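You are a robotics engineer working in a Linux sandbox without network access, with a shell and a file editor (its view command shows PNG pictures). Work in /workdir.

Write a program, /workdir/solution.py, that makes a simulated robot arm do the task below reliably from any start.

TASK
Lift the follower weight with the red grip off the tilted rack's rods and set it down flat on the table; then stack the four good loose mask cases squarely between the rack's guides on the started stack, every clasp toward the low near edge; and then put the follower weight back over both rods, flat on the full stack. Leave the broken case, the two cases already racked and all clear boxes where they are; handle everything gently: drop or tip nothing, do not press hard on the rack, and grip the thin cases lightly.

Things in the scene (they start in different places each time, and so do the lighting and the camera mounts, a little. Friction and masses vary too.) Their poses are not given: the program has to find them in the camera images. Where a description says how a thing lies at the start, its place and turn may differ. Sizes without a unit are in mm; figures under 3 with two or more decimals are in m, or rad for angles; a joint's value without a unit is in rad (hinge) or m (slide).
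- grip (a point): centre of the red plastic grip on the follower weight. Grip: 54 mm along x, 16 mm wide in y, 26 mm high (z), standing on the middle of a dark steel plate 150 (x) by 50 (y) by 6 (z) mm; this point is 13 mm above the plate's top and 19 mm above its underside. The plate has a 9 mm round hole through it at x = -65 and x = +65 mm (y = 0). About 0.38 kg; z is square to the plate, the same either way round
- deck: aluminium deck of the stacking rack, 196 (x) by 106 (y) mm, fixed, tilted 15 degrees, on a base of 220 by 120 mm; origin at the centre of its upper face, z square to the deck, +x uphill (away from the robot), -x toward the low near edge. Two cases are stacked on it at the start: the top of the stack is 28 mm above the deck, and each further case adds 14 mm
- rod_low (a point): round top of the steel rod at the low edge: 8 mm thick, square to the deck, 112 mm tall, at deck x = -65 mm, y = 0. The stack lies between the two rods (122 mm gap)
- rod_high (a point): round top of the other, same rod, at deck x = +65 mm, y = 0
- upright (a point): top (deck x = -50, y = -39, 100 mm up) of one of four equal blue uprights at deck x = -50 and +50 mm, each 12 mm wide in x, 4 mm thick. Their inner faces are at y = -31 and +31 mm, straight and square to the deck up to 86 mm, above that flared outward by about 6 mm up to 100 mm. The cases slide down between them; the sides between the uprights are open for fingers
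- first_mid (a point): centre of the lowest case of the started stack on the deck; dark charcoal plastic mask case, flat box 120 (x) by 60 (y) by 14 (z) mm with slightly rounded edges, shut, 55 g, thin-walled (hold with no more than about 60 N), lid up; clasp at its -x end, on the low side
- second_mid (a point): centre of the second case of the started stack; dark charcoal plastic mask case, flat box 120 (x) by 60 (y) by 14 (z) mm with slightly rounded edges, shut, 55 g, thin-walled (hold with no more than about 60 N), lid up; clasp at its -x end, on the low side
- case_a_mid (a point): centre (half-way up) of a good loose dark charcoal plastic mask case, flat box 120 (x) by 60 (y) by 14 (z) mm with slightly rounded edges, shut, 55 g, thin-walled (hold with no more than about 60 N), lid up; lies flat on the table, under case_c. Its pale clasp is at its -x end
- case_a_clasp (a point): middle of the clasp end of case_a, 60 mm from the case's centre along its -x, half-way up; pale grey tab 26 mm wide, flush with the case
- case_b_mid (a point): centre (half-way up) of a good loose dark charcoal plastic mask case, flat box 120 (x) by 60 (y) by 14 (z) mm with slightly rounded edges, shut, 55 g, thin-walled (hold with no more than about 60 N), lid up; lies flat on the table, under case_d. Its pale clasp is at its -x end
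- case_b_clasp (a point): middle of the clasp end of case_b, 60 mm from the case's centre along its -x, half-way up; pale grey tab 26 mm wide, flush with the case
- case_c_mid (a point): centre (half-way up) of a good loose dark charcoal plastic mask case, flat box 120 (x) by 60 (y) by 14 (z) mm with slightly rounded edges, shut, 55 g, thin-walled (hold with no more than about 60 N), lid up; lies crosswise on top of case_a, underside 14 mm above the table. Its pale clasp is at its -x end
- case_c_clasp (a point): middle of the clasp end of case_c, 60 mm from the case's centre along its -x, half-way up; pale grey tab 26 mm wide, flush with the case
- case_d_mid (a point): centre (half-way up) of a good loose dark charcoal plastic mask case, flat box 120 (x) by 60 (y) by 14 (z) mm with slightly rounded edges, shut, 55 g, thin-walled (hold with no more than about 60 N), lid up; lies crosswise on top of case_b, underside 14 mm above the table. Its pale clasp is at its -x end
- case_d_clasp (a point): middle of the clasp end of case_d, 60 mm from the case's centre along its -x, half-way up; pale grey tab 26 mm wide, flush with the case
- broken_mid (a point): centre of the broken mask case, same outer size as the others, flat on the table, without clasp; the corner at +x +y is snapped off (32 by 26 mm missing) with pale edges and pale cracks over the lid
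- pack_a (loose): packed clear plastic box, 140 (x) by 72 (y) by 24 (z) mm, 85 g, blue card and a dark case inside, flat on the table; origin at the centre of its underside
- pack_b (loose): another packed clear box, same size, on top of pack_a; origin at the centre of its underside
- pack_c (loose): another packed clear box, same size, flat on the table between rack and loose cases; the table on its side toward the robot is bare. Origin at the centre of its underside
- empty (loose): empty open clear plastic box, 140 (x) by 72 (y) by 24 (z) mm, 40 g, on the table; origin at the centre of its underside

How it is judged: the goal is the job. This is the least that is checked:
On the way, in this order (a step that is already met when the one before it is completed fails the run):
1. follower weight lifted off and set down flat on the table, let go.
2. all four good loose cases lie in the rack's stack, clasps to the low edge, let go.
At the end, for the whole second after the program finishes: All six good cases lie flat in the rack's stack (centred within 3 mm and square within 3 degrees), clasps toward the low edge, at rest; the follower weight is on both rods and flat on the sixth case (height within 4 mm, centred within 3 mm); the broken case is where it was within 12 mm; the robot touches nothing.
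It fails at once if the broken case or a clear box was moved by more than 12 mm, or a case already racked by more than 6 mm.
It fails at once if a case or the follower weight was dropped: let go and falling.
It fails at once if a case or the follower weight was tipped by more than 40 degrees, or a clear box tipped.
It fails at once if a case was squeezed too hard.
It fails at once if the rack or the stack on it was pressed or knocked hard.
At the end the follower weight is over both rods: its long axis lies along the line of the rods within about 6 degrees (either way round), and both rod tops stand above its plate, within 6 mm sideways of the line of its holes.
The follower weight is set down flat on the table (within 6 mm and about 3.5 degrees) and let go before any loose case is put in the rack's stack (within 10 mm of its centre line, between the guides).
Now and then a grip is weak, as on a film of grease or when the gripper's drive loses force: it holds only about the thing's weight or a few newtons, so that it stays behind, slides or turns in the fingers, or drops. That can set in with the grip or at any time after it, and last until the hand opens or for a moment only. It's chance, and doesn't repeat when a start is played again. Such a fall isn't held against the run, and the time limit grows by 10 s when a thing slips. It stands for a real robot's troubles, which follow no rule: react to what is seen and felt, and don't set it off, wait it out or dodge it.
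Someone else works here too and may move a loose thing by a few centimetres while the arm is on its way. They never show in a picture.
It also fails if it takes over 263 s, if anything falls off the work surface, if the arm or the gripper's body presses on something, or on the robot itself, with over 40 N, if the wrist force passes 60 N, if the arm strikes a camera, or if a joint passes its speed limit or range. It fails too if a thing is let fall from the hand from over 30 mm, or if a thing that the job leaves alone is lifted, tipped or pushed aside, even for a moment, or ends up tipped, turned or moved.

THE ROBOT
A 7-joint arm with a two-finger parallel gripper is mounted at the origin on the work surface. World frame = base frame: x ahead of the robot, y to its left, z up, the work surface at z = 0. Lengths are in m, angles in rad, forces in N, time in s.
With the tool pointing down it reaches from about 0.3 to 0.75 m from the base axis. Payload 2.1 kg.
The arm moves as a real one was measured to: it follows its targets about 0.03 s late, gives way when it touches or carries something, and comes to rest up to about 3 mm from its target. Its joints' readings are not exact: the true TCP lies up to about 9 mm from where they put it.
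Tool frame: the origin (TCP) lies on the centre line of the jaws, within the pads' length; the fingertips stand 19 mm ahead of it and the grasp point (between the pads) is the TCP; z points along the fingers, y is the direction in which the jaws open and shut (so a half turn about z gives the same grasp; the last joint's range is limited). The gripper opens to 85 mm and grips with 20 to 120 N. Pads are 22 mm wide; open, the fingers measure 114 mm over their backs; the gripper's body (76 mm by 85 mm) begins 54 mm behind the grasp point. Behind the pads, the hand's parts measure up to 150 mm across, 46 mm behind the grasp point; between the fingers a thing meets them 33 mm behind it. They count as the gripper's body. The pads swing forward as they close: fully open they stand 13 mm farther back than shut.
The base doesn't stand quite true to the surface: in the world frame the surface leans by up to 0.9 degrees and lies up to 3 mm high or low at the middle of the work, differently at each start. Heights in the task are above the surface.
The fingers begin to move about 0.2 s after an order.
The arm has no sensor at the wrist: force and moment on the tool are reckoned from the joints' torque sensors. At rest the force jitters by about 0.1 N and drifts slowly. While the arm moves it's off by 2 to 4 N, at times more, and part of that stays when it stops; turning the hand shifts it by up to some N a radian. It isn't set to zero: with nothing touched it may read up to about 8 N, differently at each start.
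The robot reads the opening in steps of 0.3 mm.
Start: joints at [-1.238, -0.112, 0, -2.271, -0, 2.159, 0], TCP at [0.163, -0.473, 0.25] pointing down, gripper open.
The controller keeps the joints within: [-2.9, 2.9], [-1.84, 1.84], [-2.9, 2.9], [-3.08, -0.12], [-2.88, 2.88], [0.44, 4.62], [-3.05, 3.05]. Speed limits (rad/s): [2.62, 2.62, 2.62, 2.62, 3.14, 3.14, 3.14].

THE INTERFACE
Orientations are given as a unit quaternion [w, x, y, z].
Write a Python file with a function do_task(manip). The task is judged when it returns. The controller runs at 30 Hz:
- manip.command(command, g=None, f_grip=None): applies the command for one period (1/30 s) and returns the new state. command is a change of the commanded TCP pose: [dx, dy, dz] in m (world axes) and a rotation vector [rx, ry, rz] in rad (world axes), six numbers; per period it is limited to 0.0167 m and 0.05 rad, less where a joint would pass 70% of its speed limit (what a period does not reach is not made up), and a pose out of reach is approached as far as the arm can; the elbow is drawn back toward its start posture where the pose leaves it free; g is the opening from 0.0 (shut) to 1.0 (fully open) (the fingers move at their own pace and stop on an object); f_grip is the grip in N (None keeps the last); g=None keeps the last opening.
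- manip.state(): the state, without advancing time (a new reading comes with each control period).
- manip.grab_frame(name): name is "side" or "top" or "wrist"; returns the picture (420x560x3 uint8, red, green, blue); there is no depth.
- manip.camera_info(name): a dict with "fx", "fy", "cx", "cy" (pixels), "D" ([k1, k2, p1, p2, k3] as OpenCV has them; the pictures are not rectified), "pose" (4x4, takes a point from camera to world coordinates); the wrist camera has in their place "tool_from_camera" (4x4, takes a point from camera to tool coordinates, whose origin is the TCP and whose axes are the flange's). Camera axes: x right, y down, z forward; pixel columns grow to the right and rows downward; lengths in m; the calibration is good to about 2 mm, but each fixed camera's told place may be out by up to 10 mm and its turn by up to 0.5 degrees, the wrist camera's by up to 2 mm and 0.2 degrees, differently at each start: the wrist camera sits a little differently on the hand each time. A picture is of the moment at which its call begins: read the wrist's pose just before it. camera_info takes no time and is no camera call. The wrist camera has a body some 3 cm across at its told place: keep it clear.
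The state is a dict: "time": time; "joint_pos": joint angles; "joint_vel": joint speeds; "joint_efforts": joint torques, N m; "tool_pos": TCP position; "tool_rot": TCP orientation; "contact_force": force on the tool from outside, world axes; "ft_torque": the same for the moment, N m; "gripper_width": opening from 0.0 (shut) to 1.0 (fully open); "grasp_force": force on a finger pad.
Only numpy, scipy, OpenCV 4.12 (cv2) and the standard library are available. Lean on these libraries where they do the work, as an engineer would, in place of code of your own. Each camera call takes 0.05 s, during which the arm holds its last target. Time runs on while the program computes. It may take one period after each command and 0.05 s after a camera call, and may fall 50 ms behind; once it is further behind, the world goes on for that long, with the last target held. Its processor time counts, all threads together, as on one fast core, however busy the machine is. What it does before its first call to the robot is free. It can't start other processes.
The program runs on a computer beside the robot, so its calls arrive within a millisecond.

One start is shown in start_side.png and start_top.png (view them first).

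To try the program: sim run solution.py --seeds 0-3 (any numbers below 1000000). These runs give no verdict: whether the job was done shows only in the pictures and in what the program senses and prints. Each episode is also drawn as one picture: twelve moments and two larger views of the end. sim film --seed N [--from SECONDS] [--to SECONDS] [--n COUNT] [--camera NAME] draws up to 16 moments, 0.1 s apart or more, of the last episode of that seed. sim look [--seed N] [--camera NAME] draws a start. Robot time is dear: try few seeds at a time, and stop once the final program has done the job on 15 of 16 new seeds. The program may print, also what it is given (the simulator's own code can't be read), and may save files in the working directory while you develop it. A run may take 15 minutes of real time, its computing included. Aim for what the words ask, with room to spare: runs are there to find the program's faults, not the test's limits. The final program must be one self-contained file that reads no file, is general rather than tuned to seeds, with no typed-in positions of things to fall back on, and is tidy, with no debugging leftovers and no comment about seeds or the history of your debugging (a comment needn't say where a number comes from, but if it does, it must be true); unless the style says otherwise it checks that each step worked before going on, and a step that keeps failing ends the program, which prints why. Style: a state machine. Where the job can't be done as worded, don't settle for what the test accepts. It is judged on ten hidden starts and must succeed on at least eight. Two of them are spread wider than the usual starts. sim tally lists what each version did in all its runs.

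View /workdir/start_side.png

View /workdir/start_top.png

```bash
cd /workdir; ls -la; sim --help; sim run --help; sim look --help; sim film --help; nproc; python3 -c "import cv2,scipy,numpy;print(cv2.__version__,scipy.__version__,numpy.__version__)"
```

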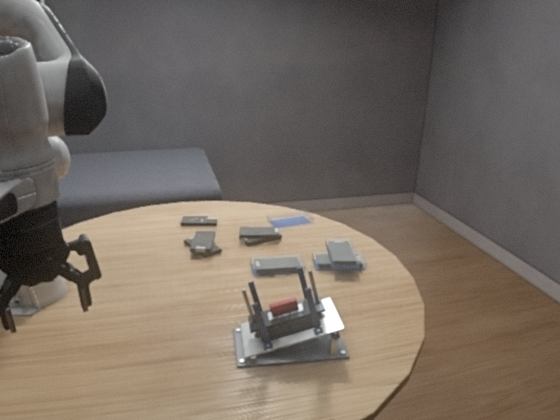

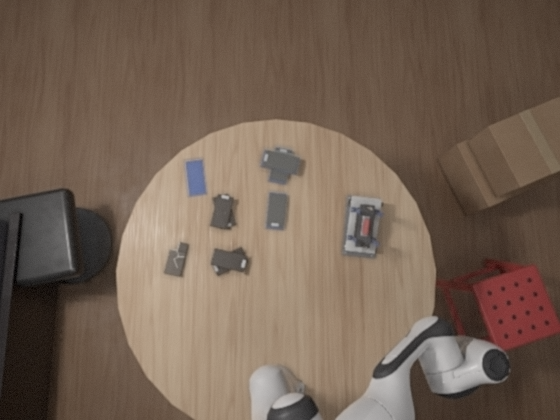

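```text
total 584
drwxr-xr-x  3 agent agent   4096 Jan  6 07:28 .
drwxr-xr-x 23 root  root    4096 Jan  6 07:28 ..
drwxr-xr-x  2 agent agent   4096 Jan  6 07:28 pics
-rw-r--r--  1 agent agent 300097 Jan  1  1970 start_side.png
-rw-r--r--  1 agent agent 281156 Jan  1  1970 start_top.png
usage: sim [-h] {run,look,film,tally} ...

positional arguments:
  {run,look,film,tally}

options:
  -h, --help            show this help message and exit
usage: sim run [-h] [--seeds SEEDS] [--film] program

positional arguments:
  program

options:
  -h, --help     show this help message and exit
  --seeds SEEDS
  --film
usage: sim look [-h] [--seed SEED] [--camera CAMERA]

options:
  -h, --help       show this help message and exit
  --seed SEED
  --camera CAMERA
usage: sim film [-h] [--seed SEED] [--from START] [--to STOP] [--n N]
                [--camera CAMERA]

options:
  -h, --help       show this help message and exit
  --seed SEED
  --from START
  --to STOP
  --n N
  --camera CAMERA
4
4.12.0 1.16.1 2.3.5
```

```bash
cd /workdir; for s in 0 1 2 3; do sim look --seed $s; done; sim look --seed 0 --camera wrist; ls pics; sim tally; python3 -c "import matplotlib; print('mpl')"; pip list 2>/dev/null
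```

```text
picture: /workdir/pics/look_1.png
picture: /workdir/pics/look_2.png
picture: /workdir/pics/look_3.png
picture: /workdir/pics/look_4.png
picture: /workdir/pics/look_5.png
look_1.png
look_2.png
look_3.png
look_4.png
look_5.png
no runs yet
Traceback (most recent call last):
  File "<string>", line 1, in <module>
    import matplotlib; print('mpl')
    ^^^^^^^^^^^^^^^^^
ModuleNotFoundError: No module named 'matplotlib'
```

```bash
cd /workdir; python3 -c "
import cv2
for i in range(1,6): print(cv2.imread(f'pics/look_{i}.png').shape)"
```

View /workdir/pics/look_2.png

View /workdir/pics/look_5.png

```text
(420, 560, 3)
(420, 560, 3)
(420, 560, 3)
(420, 560, 3)
(420, 560, 3)
```

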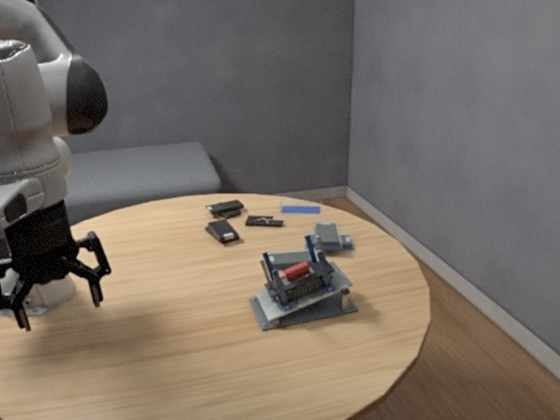

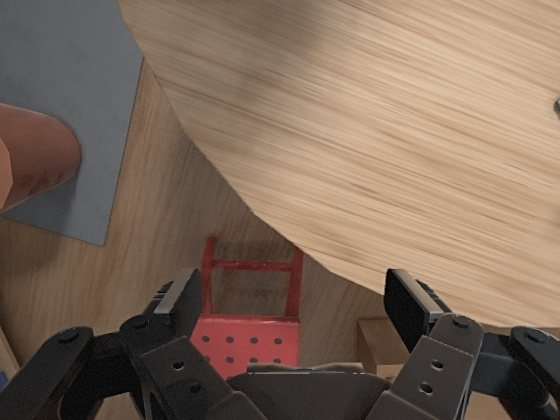

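```bash
cd /workdir; for s in $(seq 0 11); do sim look --seed $s --camera top; done; python3 -c "
import cv2,numpy as np
ims=[cv2.resize(cv2.imread(f'pics/look_{i}.png')[100:380,100:460],None,fx=1.4,fy=1.4,interpolation=cv2.INTER_CUBIC) for i in range(6,18)]
cv2.imwrite('m.png',np.vstack([np.hstack(ims[i*4:i*4+4]) for i in range(3)]))"
cat > p0.py <<'E'
import numpy as np
def do_task(manip):
    np.set_printoptions(precision=4,suppress=True)
    for n in ('top','side','wrist'): print(n,manip.camera_info(n))
    print(manip.state())
E
sim run p0.py --seeds 0
```

View /workdir/m.png

```text
picture: /workdir/pics/look_6.png
picture: /workdir/pics/look_7.png
picture: /workdir/pics/look_8.png
picture: /workdir/pics/look_9.png
picture: /workdir/pics/look_10.png
picture: /workdir/pics/look_11.png
picture: /workdir/pics/look_12.png
picture: /workdir/pics/look_13.png
picture: /workdir/pics/look_14.png
picture: /workdir/pics/look_15.png
picture: /workdir/pics/look_16.png
picture: /workdir/pics/look_17.png
seed 0: ran (1.3 s)
  peaks (forces smoothed over 0.04 s; joint_speed as a share of its limit): {'wrist_N': 0.07, 'joint_speed': 0.0}
  printed:
    top {'fx': 445.20789875279996, 'fy': 445.20789875279996, 'cx': 274.2093789564387, 'cy': 207.79814512950227, 'D': array([0.0055, 0.    , 0.    , 0.    , 0.    ]), 'pose': array([[-0.0102, -0.9865,  0.1635,  0.3481],
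           [-0.9999,  0.0113,  0.0059,  0.0041],
           [-0.0077, -0.1635, -0.9865,  1.5723],
           [ 0.    ,  0.    ,  0.    ,  1.    ]])}
    side {'fx': 433.93706113634073, 'fy': 433.93706113634073, 'cx': 270.6314305931647, 'cy': 213.55486576101075, 'D': array([-0.1133,  0.    ,  0.    ,  0.    ,  0.    ]), 'pose': array([[ 0.969 , -0.0904,  0.23  ,  0.3259],
           [-0.2471, -0.366 ,  0.8972, -1.0108],
           [ 0.0031, -0.9262, -0.3769,  0.5525],
           [ 0.    ,  0.    ,  0.    ,  1.    ]])}
    wrist {'fx': 306.2429008923911, 'fy': 306.2429008923911, 'cx': 278.4094388028841, 'cy': 215.18235348374776, 'D': array([0.0243, 0.    , 0.    , 0.    , 0.    ]), 'tool_from_camera': array([[ 0.0013,  0.9608,  0.2772, -0.071 ],
           [-1.    ,  0.0013,  0.    ,  0.0067],
           [-0.0003, -0.2772,  0.9608, -0.1245],
           [ 0.    ,  0.    ,  0.    ,  1.    ]])}
    {'time': 0.0, 'joint_pos': array([-1.238 , -0.1122,  0.    , -2.2727, -0.    ,  2.1585,  0.    ]), 'joint_vel': array([-0.0006, -0.0007, -0.0007,  0.0002,  0.0004,  0.0014,  0.001 ]), 'joint_efforts': array([ -1.8274, -29.6174,  -1.9103,  26.6367,   0.3241,   3.6897,
             0.0577]), 'tool_pos': array([ 0.1631, -0.4717,  0.2497]), 'tool_rot': array([-0.0005,  0.8145, -0.5802, -0.0008]), 'contact_force': array([ 2.464 ,  2.8187, -4.599 ]), 'ft_torque': array([ 0.4569, -0.2009,  0.1197]), 'grasp_force': 0.0, 'gripper_width': 0.9993442622950818}
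1 run
```

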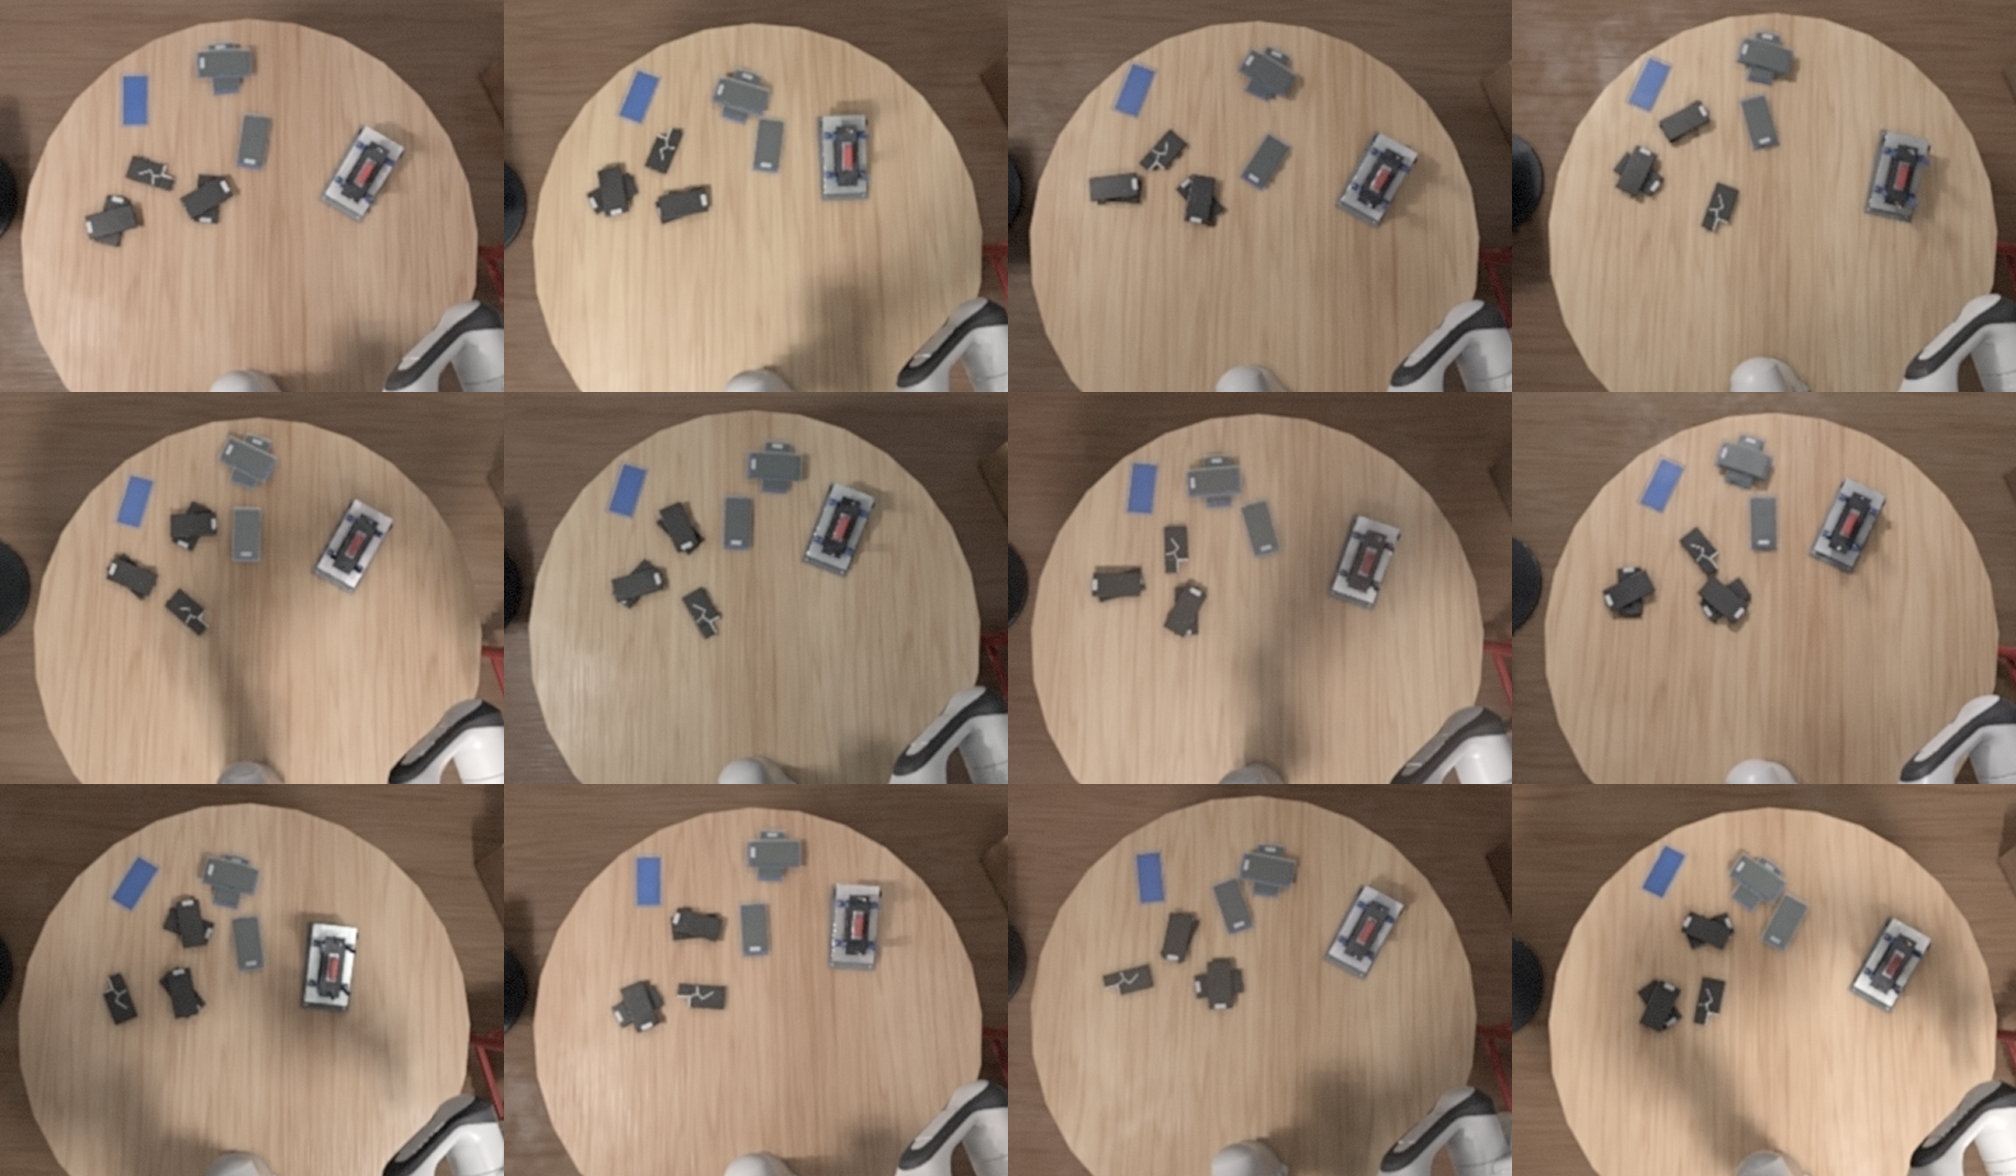

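```bash
cd /workdir; mkdir -p data; cat > p1.py <<'E'
import numpy as np, cv2, pickle, time, os
from scipy.spatial.transform import Rotation as Rot
np.set_printoptions(precision=4,suppress=True,linewidth=200)
def R_of(s):
    q=s['tool_rot']; return Rot.from_quat([q[1],q[2],q[3],q[0]]).as_matrix()
def down(yaw,tilt=0):
    return Rot.from_euler('ZYX',[yaw,-tilt,np.pi]).as_matrix()
class A:
    def __init__(s,m):
        s.m=m; st=m.state(); s.p=np.array(st['tool_pos']); s.R=R_of(st); s.log=[]; s.fr=[]
    def step(s,p,R,**k):
        st=s.m.command(np.r_[p-s.p,Rot.from_matrix(R@s.R.T).as_rotvec()],**k); s.p=p.copy(); s.R=R.copy()
        s.log.append((dict(st),s.p,s.R)); return st
    def move(s,p,R,v=.3,w=1.0,hold=10,**k):
        p=np.array(p,float);p0=s.p;R0=s.R; rv=Rot.from_matrix(R@R0.T).as_rotvec()
        T=max(1.5*np.linalg.norm(p-p0)/v,1.5*np.linalg.norm(rv)/w,.4); n=int(T*30)+1
        for i in range(1,n+1):
            u=i/n;u=u*u*(3-2*u); st=s.step(p0+u*(p-p0),Rot.from_rotvec(u*rv).as_matrix()@R0,**k)
        for i in range(hold): st=s.step(p,R)
        print('%.1f'%st['time'],(st['tool_pos']-p)*1e3,np.degrees(Rot.from_matrix(R_of(st)@R.T).as_rotvec()),st['contact_force'],st['joint_pos'])
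    def shot(s,tag,cam='wrist'):
        st=s.m.state(); s.fr.append((tag,cam,dict(st),s.m.grab_frame(cam),s.m.camera_info(cam)))
def bp(ci,uv,z):
    K=np.array([[ci['fx'],0,ci['cx']],[0,ci['fy'],ci['cy']],[0,0,1]])
    x=cv2.undistortPoints(np.array(uv,float).reshape(-1,1,2),K,np.array(ci['D'])).reshape(-1,2)
    T=np.array(ci['pose']); d=np.c_[x,np.ones(len(x))]@T[:3,:3].T
    return T[:3,3]+d*((z-T[2,3])/d[:,2])[:,None]
def do_task(m):
    a=A(m); a.shot('top','top'); a.shot('side','side')
    img=a.fr[0][3].astype(float); ci=a.fr[0][4]
    vv,uu=np.mgrid[:420,:560]; P=bp(ci,np.c_[uu.ravel(),vv.ravel()],0.08).reshape(420,560,3)
    red=(img[...,0]>1.7*img[...,1])&(img[...,0]>90)&(P[...,0]>.35)&(P[...,0]<.8)&(abs(P[...,1])<.45)
    q=P[red][:,:2]; c=np.median(q,0); q=q[np.linalg.norm(q-c,axis=1)<.04]; e=np.linalg.eigh(np.cov(q.T))[1][:,1]; e*=np.sign(e[0]); yaw=np.arctan2(e[1],e[0])
    print('rack',c,np.degrees(yaw))
    P=bp(ci,np.c_[uu.ravel(),vv.ravel()],0.02).reshape(420,560,3)
    dark=(img.max(2)<85)&(np.hypot(P[...,0]-.47,P[...,1]-.15)<.3)&(P[...,1]>0.0)
    dark=cv2.morphologyEx(dark.astype(np.uint8),cv2.MORPH_CLOSE,np.ones((3,3)))
    n,l,stt,cen=cv2.connectedComponentsWithStats(dark)
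    blobs=[P[l==i].mean(0) for i in range(1,n) if 200<stt[i,4]<2000]; print(blobs)
    t=np.radians(15); R=down(yaw,t); g=np.r_[c,.09]
    a.move(g-R[:,2]*.17,R); a.shot('rack0')
    a.move(g-R[:,2]*.10,R); a.shot('rack1')
    a.move(g-R[:,2]*.10+R[:,0]*.06,R); a.shot('rack2')
    a.move(np.r_[c,.22],down(yaw+1.3)); a.shot('rack3')
    for i,b in enumerate(blobs[:3]):
        a.move([b[0],b[1],.17],down(.4)); a.shot('pile%d'%i)
        a.move([b[0],b[1],.075],down(.4)); a.shot('pile%db'%i)
        a.move([b[0],b[1],.13],down(.4),hold=0)
    a.move([.38,-.1,.1],down(0),g=0); a.shot('bare')
    a.move([.38,-.1,.035],down(0)); f0=m.state()['contact_force'][2]
    for i in range(200):
        st=a.step(a.p-[0,0,.0003],a.R)
        if i%2==0: print(i,a.p[2],st['tool_pos'],st['contact_force'])
        if st['contact_force'][2]-f0>15: break
    a.shot('touch')
    a.move([.38,-.1,.05],down(0),g=1)
    k=len(os.listdir('data')); pickle.dump((a.fr,a.log),open('data/p%d.pkl'%k,'wb'))
E
sim run p1.py --seeds 0; python3 -c "
import pickle,cv2,numpy as np
fr,log=pickle.load(open('data/p0.pkl','rb'))
ims=[f[3][...,::-1] for f in fr[2:]]
cv2.imwrite('m.png',np.vstack([np.hstack([cv2.resize(i,None,fx=1.7,fy=1.7,interpolation=cv2.INTER_CUBIC) for i in ims[k:k+2]]) for k in (0,2)]))
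ims=ims[4:]+[ims[0]*0]*9
cv2.imwrite('m2.png',np.vstack([np.hstack(ims[k:k+3]) for k in (0,3,6)]))"
```

View /workdir/m.png

View /workdir/m2.png

```text
seed 0: ran (16.6 s, 0.13 s of it while the program computed)
  peaks (forces smoothed over 0.04 s; joint_speed as a share of its limit): {'wrist_N': 14.55, 'joint_speed': 0.37}
  printed:
    rack [ 0.5368 -0.2789] -20.419509433840787
    [array([0.4882, 0.1089, 0.02  ])]
    2.5 [-0.4065  0.0535  0.1723] [ 0.0782 -0.0592  0.0194] [-1.736   1.7736 -6.7613] [-0.719  -0.0882  0.2184 -2.3172  0.0949  2.4885 -0.2105]
    3.4 [-0.5731 -0.1803  1.1901] [0.0068 0.043  0.1253] [-1.4657  1.3756 -5.9146] [-0.6628  0.0716  0.1708 -2.32    0.05    2.6487 -0.1809]
    4.2 [ 0.0889 -0.6653  0.0607] [-0.0018 -0.0327  0.1504] [-1.1253  3.8101 -6.6945] [-0.6082  0.2012  0.13   -2.1004  0.0146  2.56   -0.1415]
    6.5 [-0.6434 -0.8286 -0.1005] [-0.0947 -0.0476 -0.0188] [-1.3747 -2.3504 -5.7248] [-0.6082  0.224   0.1355 -1.9299 -0.0373  2.1531 -1.3989]
    8.9 [-1.1849 -0.8756  0.4364] [ 0.085  -0.0045  0.0096] [-3.4539 -0.5223 -5.339 ] [-0.0542  0.0029  0.2721 -2.3649  0.0009  2.3681 -0.183 ]
    9.8 [-0.3469 -1.2841  1.1405] [-0.0722 -0.0337  0.0838] [-1.4429 -0.124  -4.4688] [ 0.0248  0.2076  0.1856 -2.4021 -0.0772  2.6053 -0.1286]
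    10.3 [ 0.0639 -1.1804  5.4644] [-0.1675 -0.3624 -0.0049] [-2.0856  0.2885 -2.878 ] [ 0.0462  0.0712  0.1716 -2.3892 -0.0262  2.4648 -0.1622]
    11.8 [-0.1061 -0.6147 -0.0081] [0.0691 0.0565 0.1087] [-1.2191  1.4078 -6.1222] [-0.1764 -0.1149 -0.0865 -2.746  -0.0184  2.6302 -0.2482]
    12.7 [-0.2015 -0.4898  1.4685] [ 0.0095  0.051  -0.0246] [-1.6352  1.5487 -5.8417] [-0.192   0.0943 -0.0622 -2.7446  0.0194  2.8377 -0.272 ]
    0 0.0347 [ 0.3794 -0.1004  0.0359] [-2.4096  0.6642 -5.9032]
    2 0.0341 [ 0.3794 -0.1004  0.0353] [-2.0461  2.1238 -4.3916]
    4 0.033499999999999995 [ 0.3796 -0.1004  0.0348] [-0.8387  2.2682 -4.9967]
    6 0.03289999999999999 [ 0.3795 -0.1004  0.0343] [-1.5633  1.4685 -4.2211]
    8 0.03229999999999999 [ 0.3794 -0.1004  0.0338] [-1.518  -0.0278 -4.268 ]
    10 0.031699999999999985 [ 0.3793 -0.1003  0.0331] [-0.8425  0.2398 -4.5659]
    12 0.031099999999999982 [ 0.3793 -0.1003  0.0324] [-0.9029  1.5746 -2.9804]
    14 0.03049999999999998 [ 0.3792 -0.1003  0.0318] [-1.3394  1.3107 -4.2608]
    16 0.029899999999999975 [ 0.3791 -0.1003  0.0312] [-1.8619  0.8023 -4.2894]
    18 0.029299999999999972 [ 0.3791 -0.1003  0.0306] [-2.8174 -0.8264 -4.6487]
    20 0.02869999999999997 [ 0.379  -0.1003  0.03  ] [-3.8624  0.4108 -3.6121]
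    22 0.028099999999999965 [ 0.379  -0.1003  0.0294] [-4.5436  1.9363 -3.7983]
    24 0.027499999999999962 [ 0.379  -0.1002  0.0288] [-4.5282  1.939  -4.0082]
    26 0.02689999999999996 [ 0.379  -0.1002  0.0282] [-3.4587  2.3488 -4.313 ]
    28 0.026299999999999955 [ 0.379  -0.1003  0.0276] [-2.6121  0.6691 -4.2919]
    30 0.025699999999999952 [ 0.379  -0.1003  0.027 ] [-2.6632  0.3996 -4.294 ]
    32 0.02509999999999995 [ 0.379  -0.1003  0.0264] [-0.9193  0.8823 -4.6668]
    34 0.024499999999999945 [ 0.379  -0.1003  0.0259] [-1.8274  0.982  -4.1165]
    36 0.023899999999999942 [ 0.379  -0.1003  0.0253] [-2.5254  2.9993 -3.1789]
    38 0.02329999999999994 [ 0.379  -0.1003  0.0247] [-4.6053  2.0784 -3.4854]
    40 0.022699999999999936 [ 0.379  -0.1003  0.024 ] [-2.7655  2.2453 -4.2963]
    42 0.022099999999999932 [ 0.379  -0.1002  0.0234] [-3.1637  2.1408 -3.7039]
    44 0.02149999999999993 [ 0.3791 -0.1003  0.0233] [-6.2764  3.1787  1.9997]
    46 0.020899999999999926 [ 0.3791 -0.1003  0.0232] [-6.6033  2.5141  2.7302]
    48 0.020299999999999922 [ 0.3791 -0.1003  0.0232] [-7.1091  2.5955  4.4244]
    50 0.01969999999999992 [ 0.379  -0.1003  0.0232] [-7.3078  2.5692  6.1169]
    52 0.019099999999999916 [ 0.3791 -0.1003  0.0232] [-7.6453  2.6773  8.2696]
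    54 0.018499999999999912 [ 0.379  -0.1003  0.0232] [-8.0789  2.4187 10.0511]
    15.3 [-0.4047 -0.3974 -0.0765] [ 0.1068 -0.0283  0.0991] [-1.8541  0.083  -4.2796] [-0.2294  0.0467 -0.0284 -2.7499  0.0096  2.7966 -0.2685]
seed 0 drawn, picture: /workdir/pics/film_2_0.png
1 run
```

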